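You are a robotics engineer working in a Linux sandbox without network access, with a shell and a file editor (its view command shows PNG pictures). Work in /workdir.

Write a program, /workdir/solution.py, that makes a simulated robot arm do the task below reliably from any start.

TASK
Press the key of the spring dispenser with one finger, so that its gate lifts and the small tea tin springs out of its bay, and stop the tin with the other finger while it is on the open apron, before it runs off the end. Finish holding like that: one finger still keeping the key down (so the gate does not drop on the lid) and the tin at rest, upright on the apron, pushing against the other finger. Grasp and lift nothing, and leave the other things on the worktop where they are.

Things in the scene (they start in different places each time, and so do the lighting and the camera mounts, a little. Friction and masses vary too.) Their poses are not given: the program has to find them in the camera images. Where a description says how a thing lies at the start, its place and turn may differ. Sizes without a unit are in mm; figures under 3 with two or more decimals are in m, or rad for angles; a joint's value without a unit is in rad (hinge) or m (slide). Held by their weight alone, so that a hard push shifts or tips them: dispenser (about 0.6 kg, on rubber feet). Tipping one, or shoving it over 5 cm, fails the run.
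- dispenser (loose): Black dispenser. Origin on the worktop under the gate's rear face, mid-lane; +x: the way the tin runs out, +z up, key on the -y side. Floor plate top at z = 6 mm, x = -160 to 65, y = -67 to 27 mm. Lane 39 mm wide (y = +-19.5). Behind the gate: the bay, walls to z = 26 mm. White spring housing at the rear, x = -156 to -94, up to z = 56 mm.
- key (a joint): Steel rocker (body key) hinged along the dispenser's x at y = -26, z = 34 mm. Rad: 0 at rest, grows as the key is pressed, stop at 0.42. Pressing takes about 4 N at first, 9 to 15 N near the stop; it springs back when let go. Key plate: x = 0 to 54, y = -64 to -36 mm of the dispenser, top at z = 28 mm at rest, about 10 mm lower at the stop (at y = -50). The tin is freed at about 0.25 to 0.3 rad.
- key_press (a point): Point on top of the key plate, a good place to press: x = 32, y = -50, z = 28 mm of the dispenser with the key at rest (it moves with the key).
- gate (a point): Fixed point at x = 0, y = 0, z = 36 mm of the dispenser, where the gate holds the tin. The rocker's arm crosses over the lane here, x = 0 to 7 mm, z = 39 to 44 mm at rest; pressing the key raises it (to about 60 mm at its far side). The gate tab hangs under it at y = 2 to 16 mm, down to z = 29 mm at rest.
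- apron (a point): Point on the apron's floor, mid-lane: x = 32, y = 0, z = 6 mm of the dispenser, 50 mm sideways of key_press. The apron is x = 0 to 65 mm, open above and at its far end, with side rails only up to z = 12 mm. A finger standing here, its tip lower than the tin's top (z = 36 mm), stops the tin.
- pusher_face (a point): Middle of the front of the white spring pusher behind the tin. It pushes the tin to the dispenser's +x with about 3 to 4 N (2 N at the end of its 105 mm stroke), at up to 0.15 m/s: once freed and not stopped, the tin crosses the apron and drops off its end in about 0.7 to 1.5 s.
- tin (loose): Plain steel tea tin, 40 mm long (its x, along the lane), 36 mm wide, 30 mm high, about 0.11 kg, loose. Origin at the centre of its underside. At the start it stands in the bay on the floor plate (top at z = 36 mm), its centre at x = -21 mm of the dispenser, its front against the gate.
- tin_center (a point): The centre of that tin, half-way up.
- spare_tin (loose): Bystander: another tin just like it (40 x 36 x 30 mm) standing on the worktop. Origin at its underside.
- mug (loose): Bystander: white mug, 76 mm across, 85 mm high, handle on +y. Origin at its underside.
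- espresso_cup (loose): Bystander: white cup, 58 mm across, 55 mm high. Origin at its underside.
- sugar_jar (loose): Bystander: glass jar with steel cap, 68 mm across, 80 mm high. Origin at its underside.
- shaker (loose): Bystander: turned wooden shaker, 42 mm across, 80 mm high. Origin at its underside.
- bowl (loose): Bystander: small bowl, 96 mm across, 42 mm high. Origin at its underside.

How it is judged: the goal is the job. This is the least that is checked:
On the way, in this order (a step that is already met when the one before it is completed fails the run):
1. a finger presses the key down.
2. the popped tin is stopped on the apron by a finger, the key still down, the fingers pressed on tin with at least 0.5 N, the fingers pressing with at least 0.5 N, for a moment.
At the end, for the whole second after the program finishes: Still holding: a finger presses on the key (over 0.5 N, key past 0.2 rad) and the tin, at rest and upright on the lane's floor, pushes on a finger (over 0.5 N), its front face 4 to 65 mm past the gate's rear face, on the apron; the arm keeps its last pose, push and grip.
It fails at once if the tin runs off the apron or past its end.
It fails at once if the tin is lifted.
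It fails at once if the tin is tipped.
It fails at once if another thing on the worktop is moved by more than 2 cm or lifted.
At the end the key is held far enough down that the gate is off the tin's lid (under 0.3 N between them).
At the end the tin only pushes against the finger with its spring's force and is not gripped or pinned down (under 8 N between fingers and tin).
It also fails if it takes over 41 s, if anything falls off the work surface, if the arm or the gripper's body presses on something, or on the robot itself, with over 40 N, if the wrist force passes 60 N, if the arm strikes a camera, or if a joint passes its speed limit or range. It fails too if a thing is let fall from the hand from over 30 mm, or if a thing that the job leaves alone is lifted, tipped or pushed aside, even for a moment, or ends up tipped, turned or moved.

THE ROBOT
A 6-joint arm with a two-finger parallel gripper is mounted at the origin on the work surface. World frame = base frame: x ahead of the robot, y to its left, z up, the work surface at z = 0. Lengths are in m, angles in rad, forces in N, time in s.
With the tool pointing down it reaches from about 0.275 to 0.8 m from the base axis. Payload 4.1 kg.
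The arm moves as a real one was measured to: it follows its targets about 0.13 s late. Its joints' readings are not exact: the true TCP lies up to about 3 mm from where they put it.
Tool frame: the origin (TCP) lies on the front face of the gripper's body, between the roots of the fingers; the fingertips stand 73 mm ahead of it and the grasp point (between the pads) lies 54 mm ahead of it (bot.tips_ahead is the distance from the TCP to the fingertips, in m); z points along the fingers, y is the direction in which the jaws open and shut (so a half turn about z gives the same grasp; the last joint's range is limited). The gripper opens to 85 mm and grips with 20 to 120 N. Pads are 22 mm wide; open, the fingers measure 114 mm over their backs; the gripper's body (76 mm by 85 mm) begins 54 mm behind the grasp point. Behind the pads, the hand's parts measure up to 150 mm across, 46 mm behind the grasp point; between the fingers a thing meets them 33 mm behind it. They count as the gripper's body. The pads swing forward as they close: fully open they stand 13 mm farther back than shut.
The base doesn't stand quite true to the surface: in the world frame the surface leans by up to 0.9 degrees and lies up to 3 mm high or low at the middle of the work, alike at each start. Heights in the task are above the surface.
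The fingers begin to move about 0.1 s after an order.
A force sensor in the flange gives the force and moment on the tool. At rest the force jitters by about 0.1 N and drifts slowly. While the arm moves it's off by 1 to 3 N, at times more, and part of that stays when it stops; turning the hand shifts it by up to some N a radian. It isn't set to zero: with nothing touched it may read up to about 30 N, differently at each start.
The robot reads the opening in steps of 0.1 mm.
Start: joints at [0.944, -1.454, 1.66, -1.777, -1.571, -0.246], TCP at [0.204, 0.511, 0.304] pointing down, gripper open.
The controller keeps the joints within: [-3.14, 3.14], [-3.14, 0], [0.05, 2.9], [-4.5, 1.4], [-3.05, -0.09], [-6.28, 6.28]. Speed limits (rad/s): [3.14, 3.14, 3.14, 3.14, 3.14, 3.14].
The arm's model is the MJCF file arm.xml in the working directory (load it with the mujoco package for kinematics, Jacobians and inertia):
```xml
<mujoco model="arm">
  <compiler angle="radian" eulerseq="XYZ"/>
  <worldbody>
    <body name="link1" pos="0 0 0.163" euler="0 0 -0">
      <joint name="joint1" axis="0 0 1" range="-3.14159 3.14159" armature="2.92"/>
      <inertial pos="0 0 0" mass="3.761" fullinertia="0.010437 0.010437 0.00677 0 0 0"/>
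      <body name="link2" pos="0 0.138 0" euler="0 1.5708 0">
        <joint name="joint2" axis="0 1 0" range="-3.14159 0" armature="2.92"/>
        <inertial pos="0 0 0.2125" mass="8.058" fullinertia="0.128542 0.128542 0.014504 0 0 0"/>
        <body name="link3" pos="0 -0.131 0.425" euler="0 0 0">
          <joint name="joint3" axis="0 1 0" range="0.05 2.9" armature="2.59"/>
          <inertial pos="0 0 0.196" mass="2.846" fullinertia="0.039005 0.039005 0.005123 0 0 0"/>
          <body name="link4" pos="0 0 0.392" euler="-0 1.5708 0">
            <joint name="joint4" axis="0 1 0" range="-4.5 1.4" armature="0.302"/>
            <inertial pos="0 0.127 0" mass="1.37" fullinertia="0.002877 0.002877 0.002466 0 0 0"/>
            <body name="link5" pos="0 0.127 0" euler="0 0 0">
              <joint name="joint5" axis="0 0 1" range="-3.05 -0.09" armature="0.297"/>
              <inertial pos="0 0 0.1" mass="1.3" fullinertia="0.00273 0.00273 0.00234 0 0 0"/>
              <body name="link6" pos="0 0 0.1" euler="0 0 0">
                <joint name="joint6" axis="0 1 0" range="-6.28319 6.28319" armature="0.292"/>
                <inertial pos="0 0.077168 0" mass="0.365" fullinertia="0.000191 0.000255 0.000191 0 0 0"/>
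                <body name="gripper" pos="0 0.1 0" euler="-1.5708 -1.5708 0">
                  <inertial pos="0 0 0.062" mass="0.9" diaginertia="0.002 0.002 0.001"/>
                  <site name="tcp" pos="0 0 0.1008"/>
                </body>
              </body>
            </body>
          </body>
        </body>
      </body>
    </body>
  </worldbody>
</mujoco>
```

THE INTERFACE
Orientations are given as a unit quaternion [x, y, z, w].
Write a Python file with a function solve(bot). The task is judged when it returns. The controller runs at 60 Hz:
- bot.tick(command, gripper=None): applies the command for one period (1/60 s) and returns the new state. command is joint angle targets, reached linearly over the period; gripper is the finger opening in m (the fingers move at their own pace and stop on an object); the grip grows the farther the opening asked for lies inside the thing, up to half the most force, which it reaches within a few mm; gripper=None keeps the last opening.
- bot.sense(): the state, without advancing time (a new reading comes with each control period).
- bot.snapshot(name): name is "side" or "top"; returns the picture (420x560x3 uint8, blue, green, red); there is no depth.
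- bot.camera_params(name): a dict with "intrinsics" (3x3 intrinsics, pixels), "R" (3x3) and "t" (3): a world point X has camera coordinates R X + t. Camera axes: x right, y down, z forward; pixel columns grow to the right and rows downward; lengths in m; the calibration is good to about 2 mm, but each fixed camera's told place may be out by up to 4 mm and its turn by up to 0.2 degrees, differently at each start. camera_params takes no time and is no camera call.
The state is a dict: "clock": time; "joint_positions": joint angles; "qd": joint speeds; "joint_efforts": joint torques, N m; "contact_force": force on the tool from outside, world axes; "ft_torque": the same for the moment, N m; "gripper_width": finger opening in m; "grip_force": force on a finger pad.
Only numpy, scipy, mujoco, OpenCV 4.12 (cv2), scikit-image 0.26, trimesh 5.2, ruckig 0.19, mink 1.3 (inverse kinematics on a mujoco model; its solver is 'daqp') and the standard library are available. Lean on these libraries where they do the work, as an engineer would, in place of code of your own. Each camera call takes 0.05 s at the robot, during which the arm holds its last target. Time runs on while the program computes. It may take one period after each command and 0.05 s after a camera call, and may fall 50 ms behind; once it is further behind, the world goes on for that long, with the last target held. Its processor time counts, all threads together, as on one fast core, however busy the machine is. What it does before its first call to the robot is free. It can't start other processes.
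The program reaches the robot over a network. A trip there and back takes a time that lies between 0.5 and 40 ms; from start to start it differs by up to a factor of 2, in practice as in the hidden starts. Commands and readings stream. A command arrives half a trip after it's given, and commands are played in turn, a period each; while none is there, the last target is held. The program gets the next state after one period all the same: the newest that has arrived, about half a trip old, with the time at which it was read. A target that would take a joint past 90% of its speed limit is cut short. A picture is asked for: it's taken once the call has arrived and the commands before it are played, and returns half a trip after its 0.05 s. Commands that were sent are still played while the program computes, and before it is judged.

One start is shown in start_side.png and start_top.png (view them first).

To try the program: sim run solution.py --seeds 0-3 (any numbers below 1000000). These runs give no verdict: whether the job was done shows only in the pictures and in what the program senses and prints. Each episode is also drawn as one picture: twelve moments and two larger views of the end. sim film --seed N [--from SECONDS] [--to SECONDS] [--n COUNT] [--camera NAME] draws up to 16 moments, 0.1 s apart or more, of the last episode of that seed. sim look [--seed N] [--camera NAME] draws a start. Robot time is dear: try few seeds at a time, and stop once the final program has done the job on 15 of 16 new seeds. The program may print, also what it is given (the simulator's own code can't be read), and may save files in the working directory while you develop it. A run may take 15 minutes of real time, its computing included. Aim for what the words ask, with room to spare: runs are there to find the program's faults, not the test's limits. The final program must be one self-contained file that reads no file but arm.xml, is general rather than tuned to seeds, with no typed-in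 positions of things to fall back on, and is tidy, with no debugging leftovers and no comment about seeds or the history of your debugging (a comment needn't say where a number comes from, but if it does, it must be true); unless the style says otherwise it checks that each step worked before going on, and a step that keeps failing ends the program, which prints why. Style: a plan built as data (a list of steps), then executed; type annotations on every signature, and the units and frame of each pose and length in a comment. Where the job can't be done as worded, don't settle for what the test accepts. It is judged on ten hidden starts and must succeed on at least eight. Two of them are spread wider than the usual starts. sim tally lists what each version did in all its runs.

View /workdir/start_side.png

View /workdir/start_top.png

```bash
cd /workdir; ls -la; sim --help; sim run --help; sim look --help; sim film --help; nproc
```

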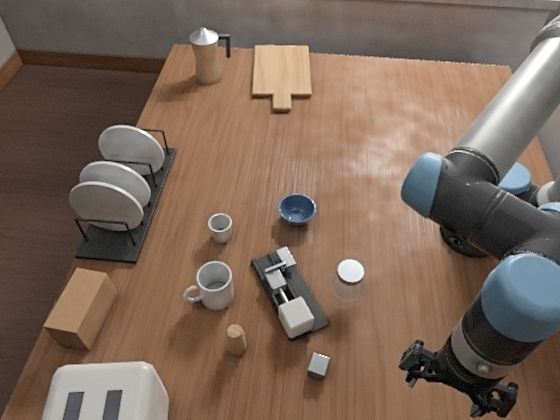

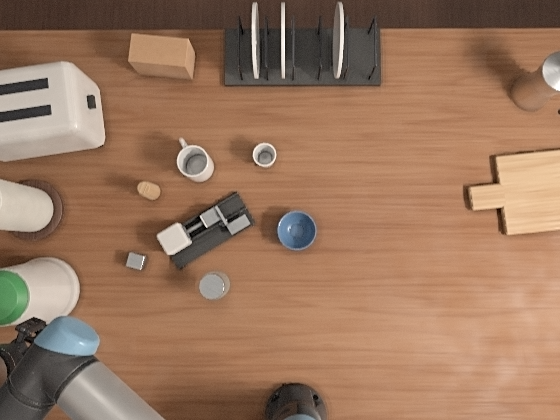

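```text
total 632
drwxr-xr-x  3 agent agent   4096 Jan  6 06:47 .
drwxr-xr-x 23 root  root    4096 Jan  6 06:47 ..
-rw-r--r--  1 agent agent   1908 Jan  1  1970 arm.xml
drwxr-xr-x  2 agent agent   4096 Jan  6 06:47 pics
-rw-r--r--  1 agent agent 316387 Jan  1  1970 start_side.png
-rw-r--r--  1 agent agent 309555 Jan  1  1970 start_top.png
usage: sim [-h] {run,look,film,tally} ...

positional arguments:
  {run,look,film,tally}

options:
  -h, --help            show this help message and exit
usage: sim run [-h] [--seeds SEEDS] [--film] program

positional arguments:
  program

options:
  -h, --help     show this help message and exit
  --seeds SEEDS
  --film
usage: sim look [-h] [--seed SEED] [--camera CAMERA]

options:
  -h, --help       show this help message and exit
  --seed SEED
  --camera CAMERA
usage: sim film [-h] [--seed SEED] [--from START] [--to STOP] [--n N]
                [--camera CAMERA]

options:
  -h, --help       show this help message and exit
  --seed SEED
  --from START
  --to STOP
  --n N
  --camera CAMERA
4
```

```bash
cd /workdir; python -c "
import cv2,numpy as np
a=cv2.imread('start_side.png')[235:355,230:350];b=cv2.imread('start_top.png')[170:290,145:265]
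cv2.imwrite('z.png',np.hstack([cv2.resize(i,None,fx=7,fy=7,interpolation=cv2.INTER_CUBIC) for i in (a,b)]))"; sim look --seed 1; sim look --seed 2 --camera top; ls pics; sim tally
```

View /workdir/z.png

```text
picture: /workdir/pics/look_1.png
picture: /workdir/pics/look_2.png
look_1.png
look_2.png
no runs yet
```

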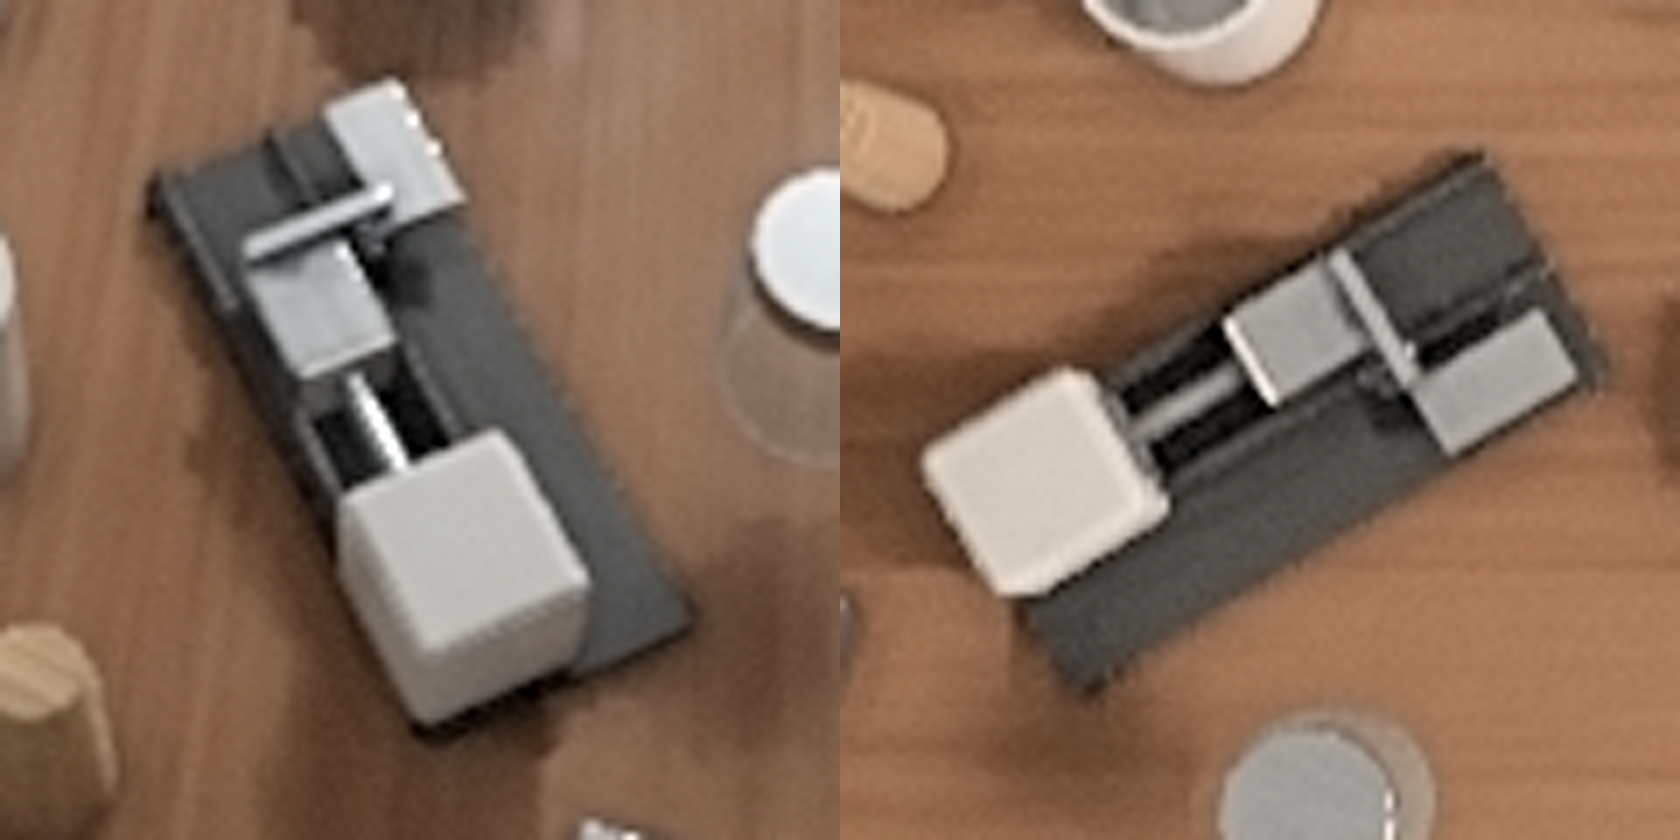

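```bash
cd /workdir; for s in 0 3 4 5 6 7 8 9 10 11 12 13; do sim look --seed $s; done; python -c "
import cv2,glob
for f in sorted(glob.glob('pics/*')): print(f,cv2.imread(f).shape)"
```

View /workdir/pics/look_1.png

```text
picture: /workdir/pics/look_3.png
picture: /workdir/pics/look_4.png
picture: /workdir/pics/look_5.png
picture: /workdir/pics/look_6.png
picture: /workdir/pics/look_7.png
picture: /workdir/pics/look_8.png
picture: /workdir/pics/look_9.png
picture: /workdir/pics/look_10.png
picture: /workdir/pics/look_11.png
picture: /workdir/pics/look_12.png
picture: /workdir/pics/look_13.png
picture: /workdir/pics/look_14.png
pics/look_1.png (420, 560, 3)
pics/look_10.png (420, 560, 3)
pics/look_11.png (420, 560, 3)
pics/look_12.png (420, 560, 3)
pics/look_13.png (420, 560, 3)
pics/look_14.png (420, 560, 3)
pics/look_2.png (420, 560, 3)
pics/look_3.png (420, 560, 3)
pics/look_4.png (420, 560, 3)
pics/look_5.png (420, 560, 3)
pics/look_6.png (420, 560, 3)
pics/look_7.png (420, 560, 3)
pics/look_8.png (420, 560, 3)
pics/look_9.png (420, 560, 3)
```

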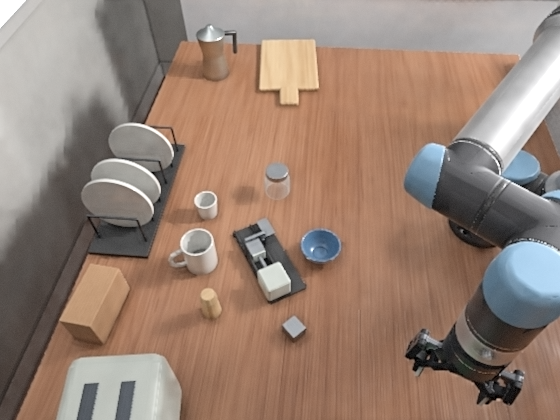

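```bash
cd /workdir; python -c "
import cv2,numpy as np
I=[cv2.imread(f'pics/look_{i}.png') for i in range(3,15)]
cv2.imwrite('z.png',np.vstack([np.hstack(I[i*4:i*4+4]) for i in range(3)]))"
```

View /workdir/z.png

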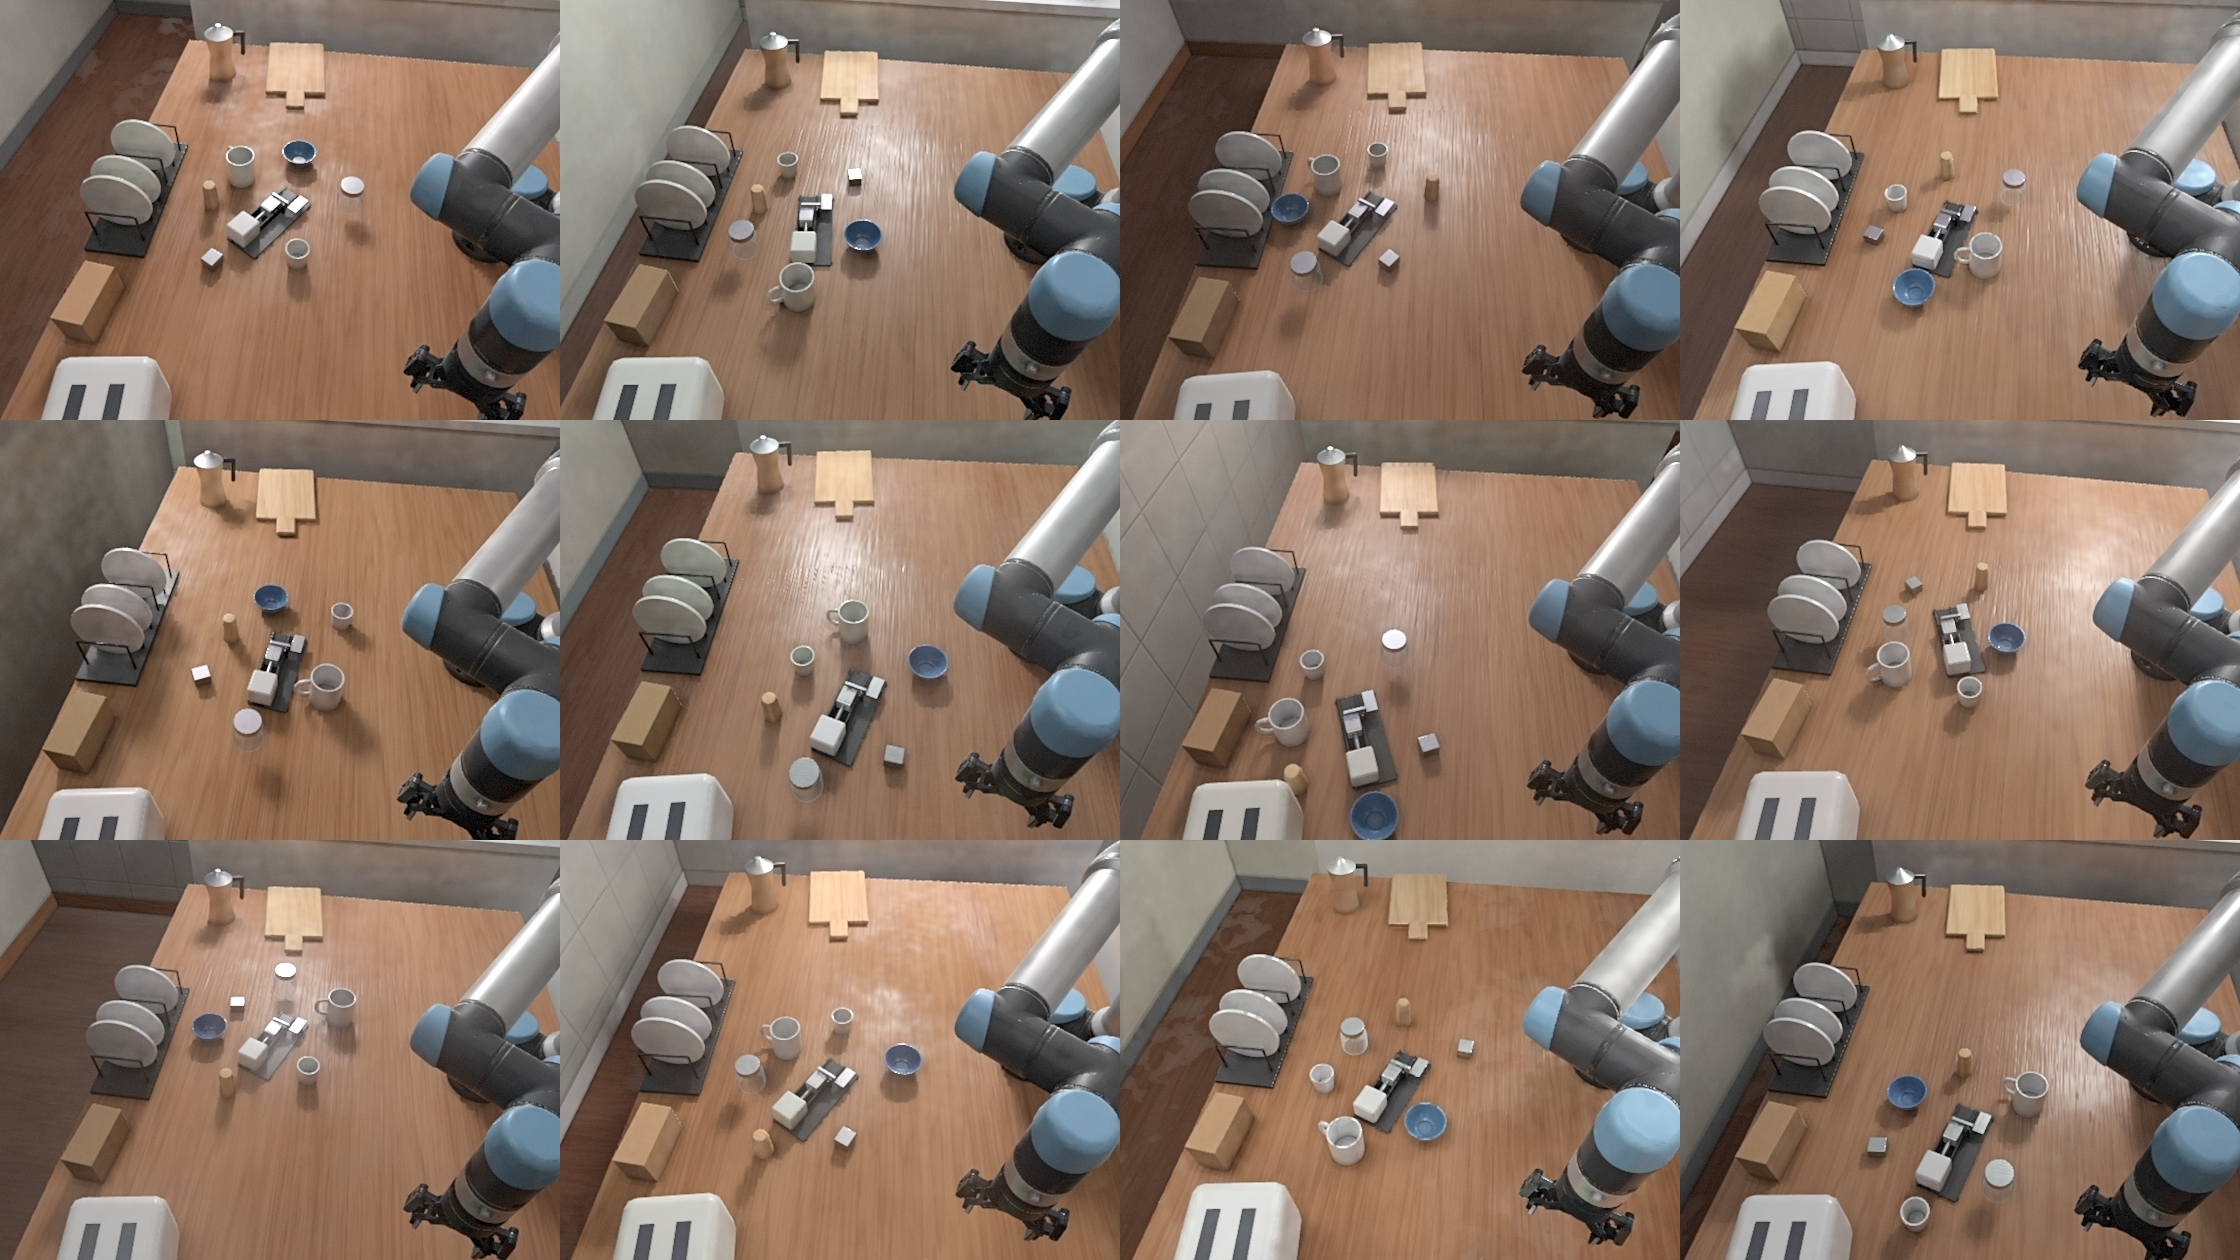

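```bash
cd /workdir; mkdir -p data; cat > cap.py <<'E'
import numpy as np, time, pickle
def solve(bot):
    d={n:(bot.snapshot(n),bot.camera_params(n)) for n in("top","side")}
    s=bot.sense(); print(s, bot.tips_ahead)
    pickle.dump(d,open(f"data/c_{time.time_ns()}.pkl","wb"))
E
time sim run cap.py --seeds 0-11; ls data
```

```text
seed 0: ran (1.42 s)
  peaks (forces smoothed over 0.04 s; joint_speed as a share of its limit): {'wrist_N': 0.03, 'joint_speed': 0.0}
  printed:
    {'clock': 0.1167, 'joint_positions': array([ 0.943896, -1.453488,  1.659996, -1.777296, -1.570824, -0.246084]), 'qd': array([-0.0007843 ,  0.00056856,  0.00025434,  0.00260404, -0.00256438,
            0.00160495]), 'joint_efforts': array([-3.23308729e-01, -2.74758484e+01, -2.27675062e+01, -2.54617074e+00,
           -4.27836682e-03, -1.39358189e-03]), 'contact_force': array([  6.11081722,  11.31084305, -18.97327954]), 'ft_torque': array([ 0.27143674, -0.34435243, -0.11584102]), 'grip_force': 0.0, 'gripper_width': 0.08544600000000001} 0.0726
seed 1: ran (1.42 s)
  peaks (forces smoothed over 0.04 s; joint_speed as a share of its limit): {'wrist_N': 0.03, 'joint_speed': 0.0}
  printed:
    {'clock': 0.125, 'joint_positions': array([ 0.943896, -1.4535  ,  1.659996, -1.77732 , -1.5708  , -0.246096]), 'qd': array([-0.00321049, -0.00050125,  0.00283281,  0.0004673 , -0.00369492,
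           -0.00013484]), 'joint_efforts': array([-3.27756946e-01, -2.74617709e+01, -2.27815009e+01, -2.53699870e+00,
           -1.03147152e-02, -1.43260764e-03]), 'contact_force': array([  1.78195891, -10.36303511,  -4.95447919]), 'ft_torque': array([-0.1252588 ,  0.03970442, -0.12394278]), 'grip_force': 0.0, 'gripper_width': 0.08544600000000001} 0.0726
seed 2: ran (1.42 s)
  peaks (forces smoothed over 0.04 s; joint_speed as a share of its limit): {'wrist_N': 0.03, 'joint_speed': 0.0}
  printed:
    {'clock': 0.125, 'joint_positions': array([ 0.943896, -1.4535  ,  1.659984, -1.777296, -1.5708  , -0.246108]), 'qd': array([ 2.42674281e-05,  3.14353086e-04, -3.30545099e-03, -2.58012360e-03,
           -2.09210048e-05, -1.37201680e-03]), 'joint_efforts': array([-3.28971115e-01, -2.74732487e+01, -2.27855966e+01, -2.55012127e+00,
           -7.88079559e-03, -2.45607296e-03]), 'contact_force': array([ -0.65291569,  -3.89829105, -15.95317946]), 'ft_torque': array([ 0.14714369,  0.21068944, -0.06080865]), 'grip_force': 0.0, 'gripper_width': 0.08544600000000001} 0.0726
seed 3: ran (1.42 s)
  peaks (forces smoothed over 0.04 s; joint_speed as a share of its limit): {'wrist_N': 0.03, 'joint_speed': 0.0}
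  printed:
    {'clock': 0.125, 'joint_positions': array([ 0.943896, -1.453512,  1.659996, -1.777296, -1.5708  , -0.246084]), 'qd': array([-0.00142337,  0.00343726,  0.00119914, -0.00040181, -0.00013693,
           -0.0005231 ]), 'joint_efforts': array([-3.29155715e-01, -2.74628877e+01, -2.27762111e+01, -2.54722557e+00,
           -4.56301166e-03,  2.65549274e-04]), 'contact_force': array([ 5.34773905, -0.03605253,  0.33162645]), 'ft_torque': array([ 0.00497012, -0.07000736, -0.03516701]), 'grip_force': 0.0, 'gripper_width': 0.08544600000000001} 0.0726
seed 4: ran (1.43 s)
  peaks (forces smoothed over 0.04 s; joint_speed as a share of its limit): {'wrist_N': 0.03, 'joint_speed': 0.0}
  printed:
    {'clock': 0.125, 'joint_positions': array([ 0.943908, -1.453512,  1.659996, -1.777296, -1.570788, -0.246108]), 'qd': array([-0.00304593,  0.00133651, -0.00123347, -0.0008002 ,  0.00229696,
            0.00236138]), 'joint_efforts': array([-3.20288105e-01, -2.74781263e+01, -2.27611896e+01, -2.55003685e+00,
           -4.83876308e-03, -1.79079650e-03]), 'contact_force': array([-13.05469962,  -0.8756981 ,  -3.95849522]), 'ft_torque': array([ 0.00194919,  0.41382761, -0.1526157 ]), 'grip_force': 0.0, 'gripper_width': 0.08544600000000001} 0.0726
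seed 5: ran (1.42 s)
  peaks (forces smoothed over 0.04 s; joint_speed as a share of its limit): {'wrist_N': 0.03, 'joint_speed': 0.0}
  printed:
    {'clock': 0.1167, 'joint_positions': array([ 0.943896, -1.453488,  1.660008, -1.777284, -1.5708  , -0.246096]), 'qd': array([ 0.00063397, -0.00216226, -0.00264466,  0.00060901, -0.0005714 ,
           -0.0004723 ]), 'joint_efforts': array([-3.18797615e-01, -2.74608058e+01, -2.27760735e+01, -2.54224008e+00,
            9.98156470e-04, -6.57908581e-03]), 'contact_force': array([  2.6909245 , -13.22120985,  -2.81705525]), 'ft_torque': array([-0.79380927, -0.26004027,  0.539572  ]), 'grip_force': 0.0, 'gripper_width': 0.08544600000000001} 0.0726
seed 6: ran (1.44 s)
  peaks (forces smoothed over 0.04 s; joint_speed as a share of its limit): {'wrist_N': 0.03, 'joint_speed': 0.0}
  printed:
    {'clock': 0.1333, 'joint_positions': array([ 0.943896, -1.453464,  1.660008, -1.777296, -1.570812, -0.24612 ]), 'qd': array([-0.00066193,  0.00193339,  0.00108121, -0.00318317, -0.00477942,
            0.00069857]), 'joint_efforts': array([-3.26801671e-01, -2.74812532e+01, -2.27703333e+01, -2.55171607e+00,
            4.59182729e-03,  2.09672159e-04]), 'contact_force': array([-5.81290225, 15.23925901,  1.56006363]), 'ft_torque': array([0.38639218, 0.14694015, 0.07879465]), 'grip_force': 0.0, 'gripper_width': 0.08544600000000001} 0.0726
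seed 7: ran (1.42 s)
  peaks (forces smoothed over 0.04 s; joint_speed as a share of its limit): {'wrist_N': 0.03, 'joint_speed': 0.0}
  printed:
    {'clock': 0.125, 'joint_positions': array([ 0.943896, -1.453512,  1.659996, -1.777284, -1.5708  , -0.24612 ]), 'qd': array([ 0.00035091,  0.00050209, -0.00251782,  0.00135697, -0.00094702,
            0.0021173 ]), 'joint_efforts': array([-3.17816997e-01, -2.74725516e+01, -2.27666932e+01, -2.53821439e+00,
           -4.92688329e-03, -5.01642479e-03]), 'contact_force': array([  3.09795041, -10.57854597,   1.02704317]), 'ft_torque': array([-0.23073517, -0.0644321 ,  0.01486412]), 'grip_force': 0.0, 'gripper_width': 0.08544600000000001} 0.0726
seed 8: ran (1.43 s)
  peaks (forces smoothed over 0.04 s; joint_speed as a share of its limit): {'wrist_N': 0.03, 'joint_speed': 0.0}
  printed:
    {'clock': 0.125, 'joint_positions': array([ 0.943908, -1.453488,  1.66002 , -1.777308, -1.5708  , -0.246084]), 'qd': array([-2.14909717e-03,  9.20017273e-05,  4.15754524e-04, -3.06912832e-04,
           -9.13326026e-04, -1.11188677e-03]), 'joint_efforts': array([-3.35007524e-01, -2.74674765e+01, -2.27669938e+01, -2.54702867e+00,
           -1.50909090e-03, -1.95514868e-03]), 'contact_force': array([-0.41954238,  0.61783055,  9.85548944]), 'ft_torque': array([-0.08705272,  0.14712518, -0.00420662]), 'grip_force': 0.0, 'gripper_width': 0.08544600000000001} 0.0726
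seed 9: ran (1.42 s)
  peaks (forces smoothed over 0.04 s; joint_speed as a share of its limit): {'wrist_N': 0.03, 'joint_speed': 0.0}
  printed:
    {'clock': 0.125, 'joint_positions': array([ 0.943896, -1.4535  ,  1.659996, -1.77732 , -1.570788, -0.246096]), 'qd': array([ 0.00072639,  0.00096235, -0.00020073,  0.00377607,  0.00038476,
           -0.00016763]), 'joint_efforts': array([-3.27901399e-01, -2.74725099e+01, -2.27755471e+01, -2.55638627e+00,
           -1.13696041e-03,  1.21265521e-03]), 'contact_force': array([-5.64434151, -4.13871583, -8.19735516]), 'ft_torque': array([ 0.1113183 , -0.18609428,  0.02083676]), 'grip_force': 0.0, 'gripper_width': 0.08544600000000001} 0.0726
seed 10: ran (1.44 s)
  peaks (forces smoothed over 0.04 s; joint_speed as a share of its limit): {'wrist_N': 0.03, 'joint_speed': 0.0}
  printed:
    {'clock': 0.1333, 'joint_positions': array([ 0.943908, -1.4535  ,  1.660008, -1.777308, -1.570824, -0.246096]), 'qd': array([-0.0016131 ,  0.00277541,  0.00034282, -0.00147412,  0.00310947,
            0.00012785]), 'joint_efforts': array([-3.18917720e-01, -2.74707203e+01, -2.27779778e+01, -2.52996878e+00,
           -3.46871240e-03,  1.84971661e-03]), 'contact_force': array([ 3.86698951, 19.62107305, 11.02869963]), 'ft_torque': array([-0.75445254, -0.12276422,  0.43398384]), 'grip_force': 0.0, 'gripper_width': 0.08544600000000001} 0.0726
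seed 11: ran (1.43 s)
  peaks (forces smoothed over 0.04 s; joint_speed as a share of its limit): {'wrist_N': 0.03, 'joint_speed': 0.0}
  printed:
    {'clock': 0.125, 'joint_positions': array([ 0.943896, -1.453476,  1.659984, -1.777308, -1.570812, -0.246096]), 'qd': array([-0.0011824 , -0.00015094, -0.00170523, -0.00045098, -0.00058818,
           -0.00034785]), 'joint_efforts': array([-3.19478268e-01, -2.74708758e+01, -2.27751911e+01, -2.54844176e+00,
           -3.77062817e-03, -3.77449507e-03]), 'contact_force': array([-8.95814642,  5.59850636, -6.71347612]), 'ft_torque': array([-0.10001211, -0.03319541,  0.10690195]), 'grip_force': 0.0, 'gripper_width': 0.08544600000000001} 0.0726
12 run
c_1799218122186308947.pkl
c_1799218122225974977.pkl
c_1799218122233384994.pkl
c_1799218122247317425.pkl
c_1799218124841618911.pkl
c_1799218124978023650.pkl
c_1799218125014007322.pkl
c_1799218125290298137.pkl
c_1799218127591574650.pkl
c_1799218127778171222.pkl
c_1799218127894875897.pkl
c_1799218128030120703.pkl

real	0m8.818s
user	0m0.017s
sys	0m0.012s
```

```bash
cd /workdir; python -c "
import cv2,numpy as np,glob,pickle
D=[pickle.load(open(f,'rb')) for f in sorted(glob.glob('data/c_*'))]
np.set_printoptions(precision=4,suppress=True)
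for d in D[:3]:
  for n in d:
    c=d[n][1];print(n,np.array(c['intrinsics']).ravel(),-np.array(c['R']).T@c['t'],np.array(c['R'])[2])
I=[cv2.resize(d['top'][0][110:320,110:390],None,fx=2,fy=2,interpolation=cv2.INTER_CUBIC) for d in D]
cv2.imwrite('z.png',np.vstack([np.hstack(I[i*4:i*4+4]) for i in range(3)]))"
```

View /workdir/z.png

```text
top [475.2543   0.     281.4889   0.     475.2543 211.0804   0.       0.
   1.    ] [0.4021 0.0339 1.1878] [ 0.0884 -0.0097 -0.996 ]
side [460.0383   0.     282.0419   0.     460.0383 208.1336   0.       0.
   1.    ] [0.4273 0.7538 0.9254] [ 0.0678 -0.6396 -0.7657]
top [475.2543   0.     281.4889   0.     475.2543 211.0804   0.       0.
   1.    ] [0.397  0.0618 1.2134] [ 0.0924 -0.032  -0.9952]
side [460.0383   0.     282.0419   0.     460.0383 208.1336   0.       0.
   1.    ] [0.4229 0.7712 0.9609] [ 0.0804 -0.6349 -0.7684]
top [475.2543   0.     281.4889   0.     475.2543 211.0804   0.       0.
   1.    ] [0.3873 0.0439 1.2106] [ 0.0977 -0.0075 -0.9952]
side [460.0383   0.     282.0419   0.     460.0383 208.1336   0.       0.
   1.    ] [0.427  0.7684 0.9395] [ 0.0645 -0.6345 -0.7702]
```

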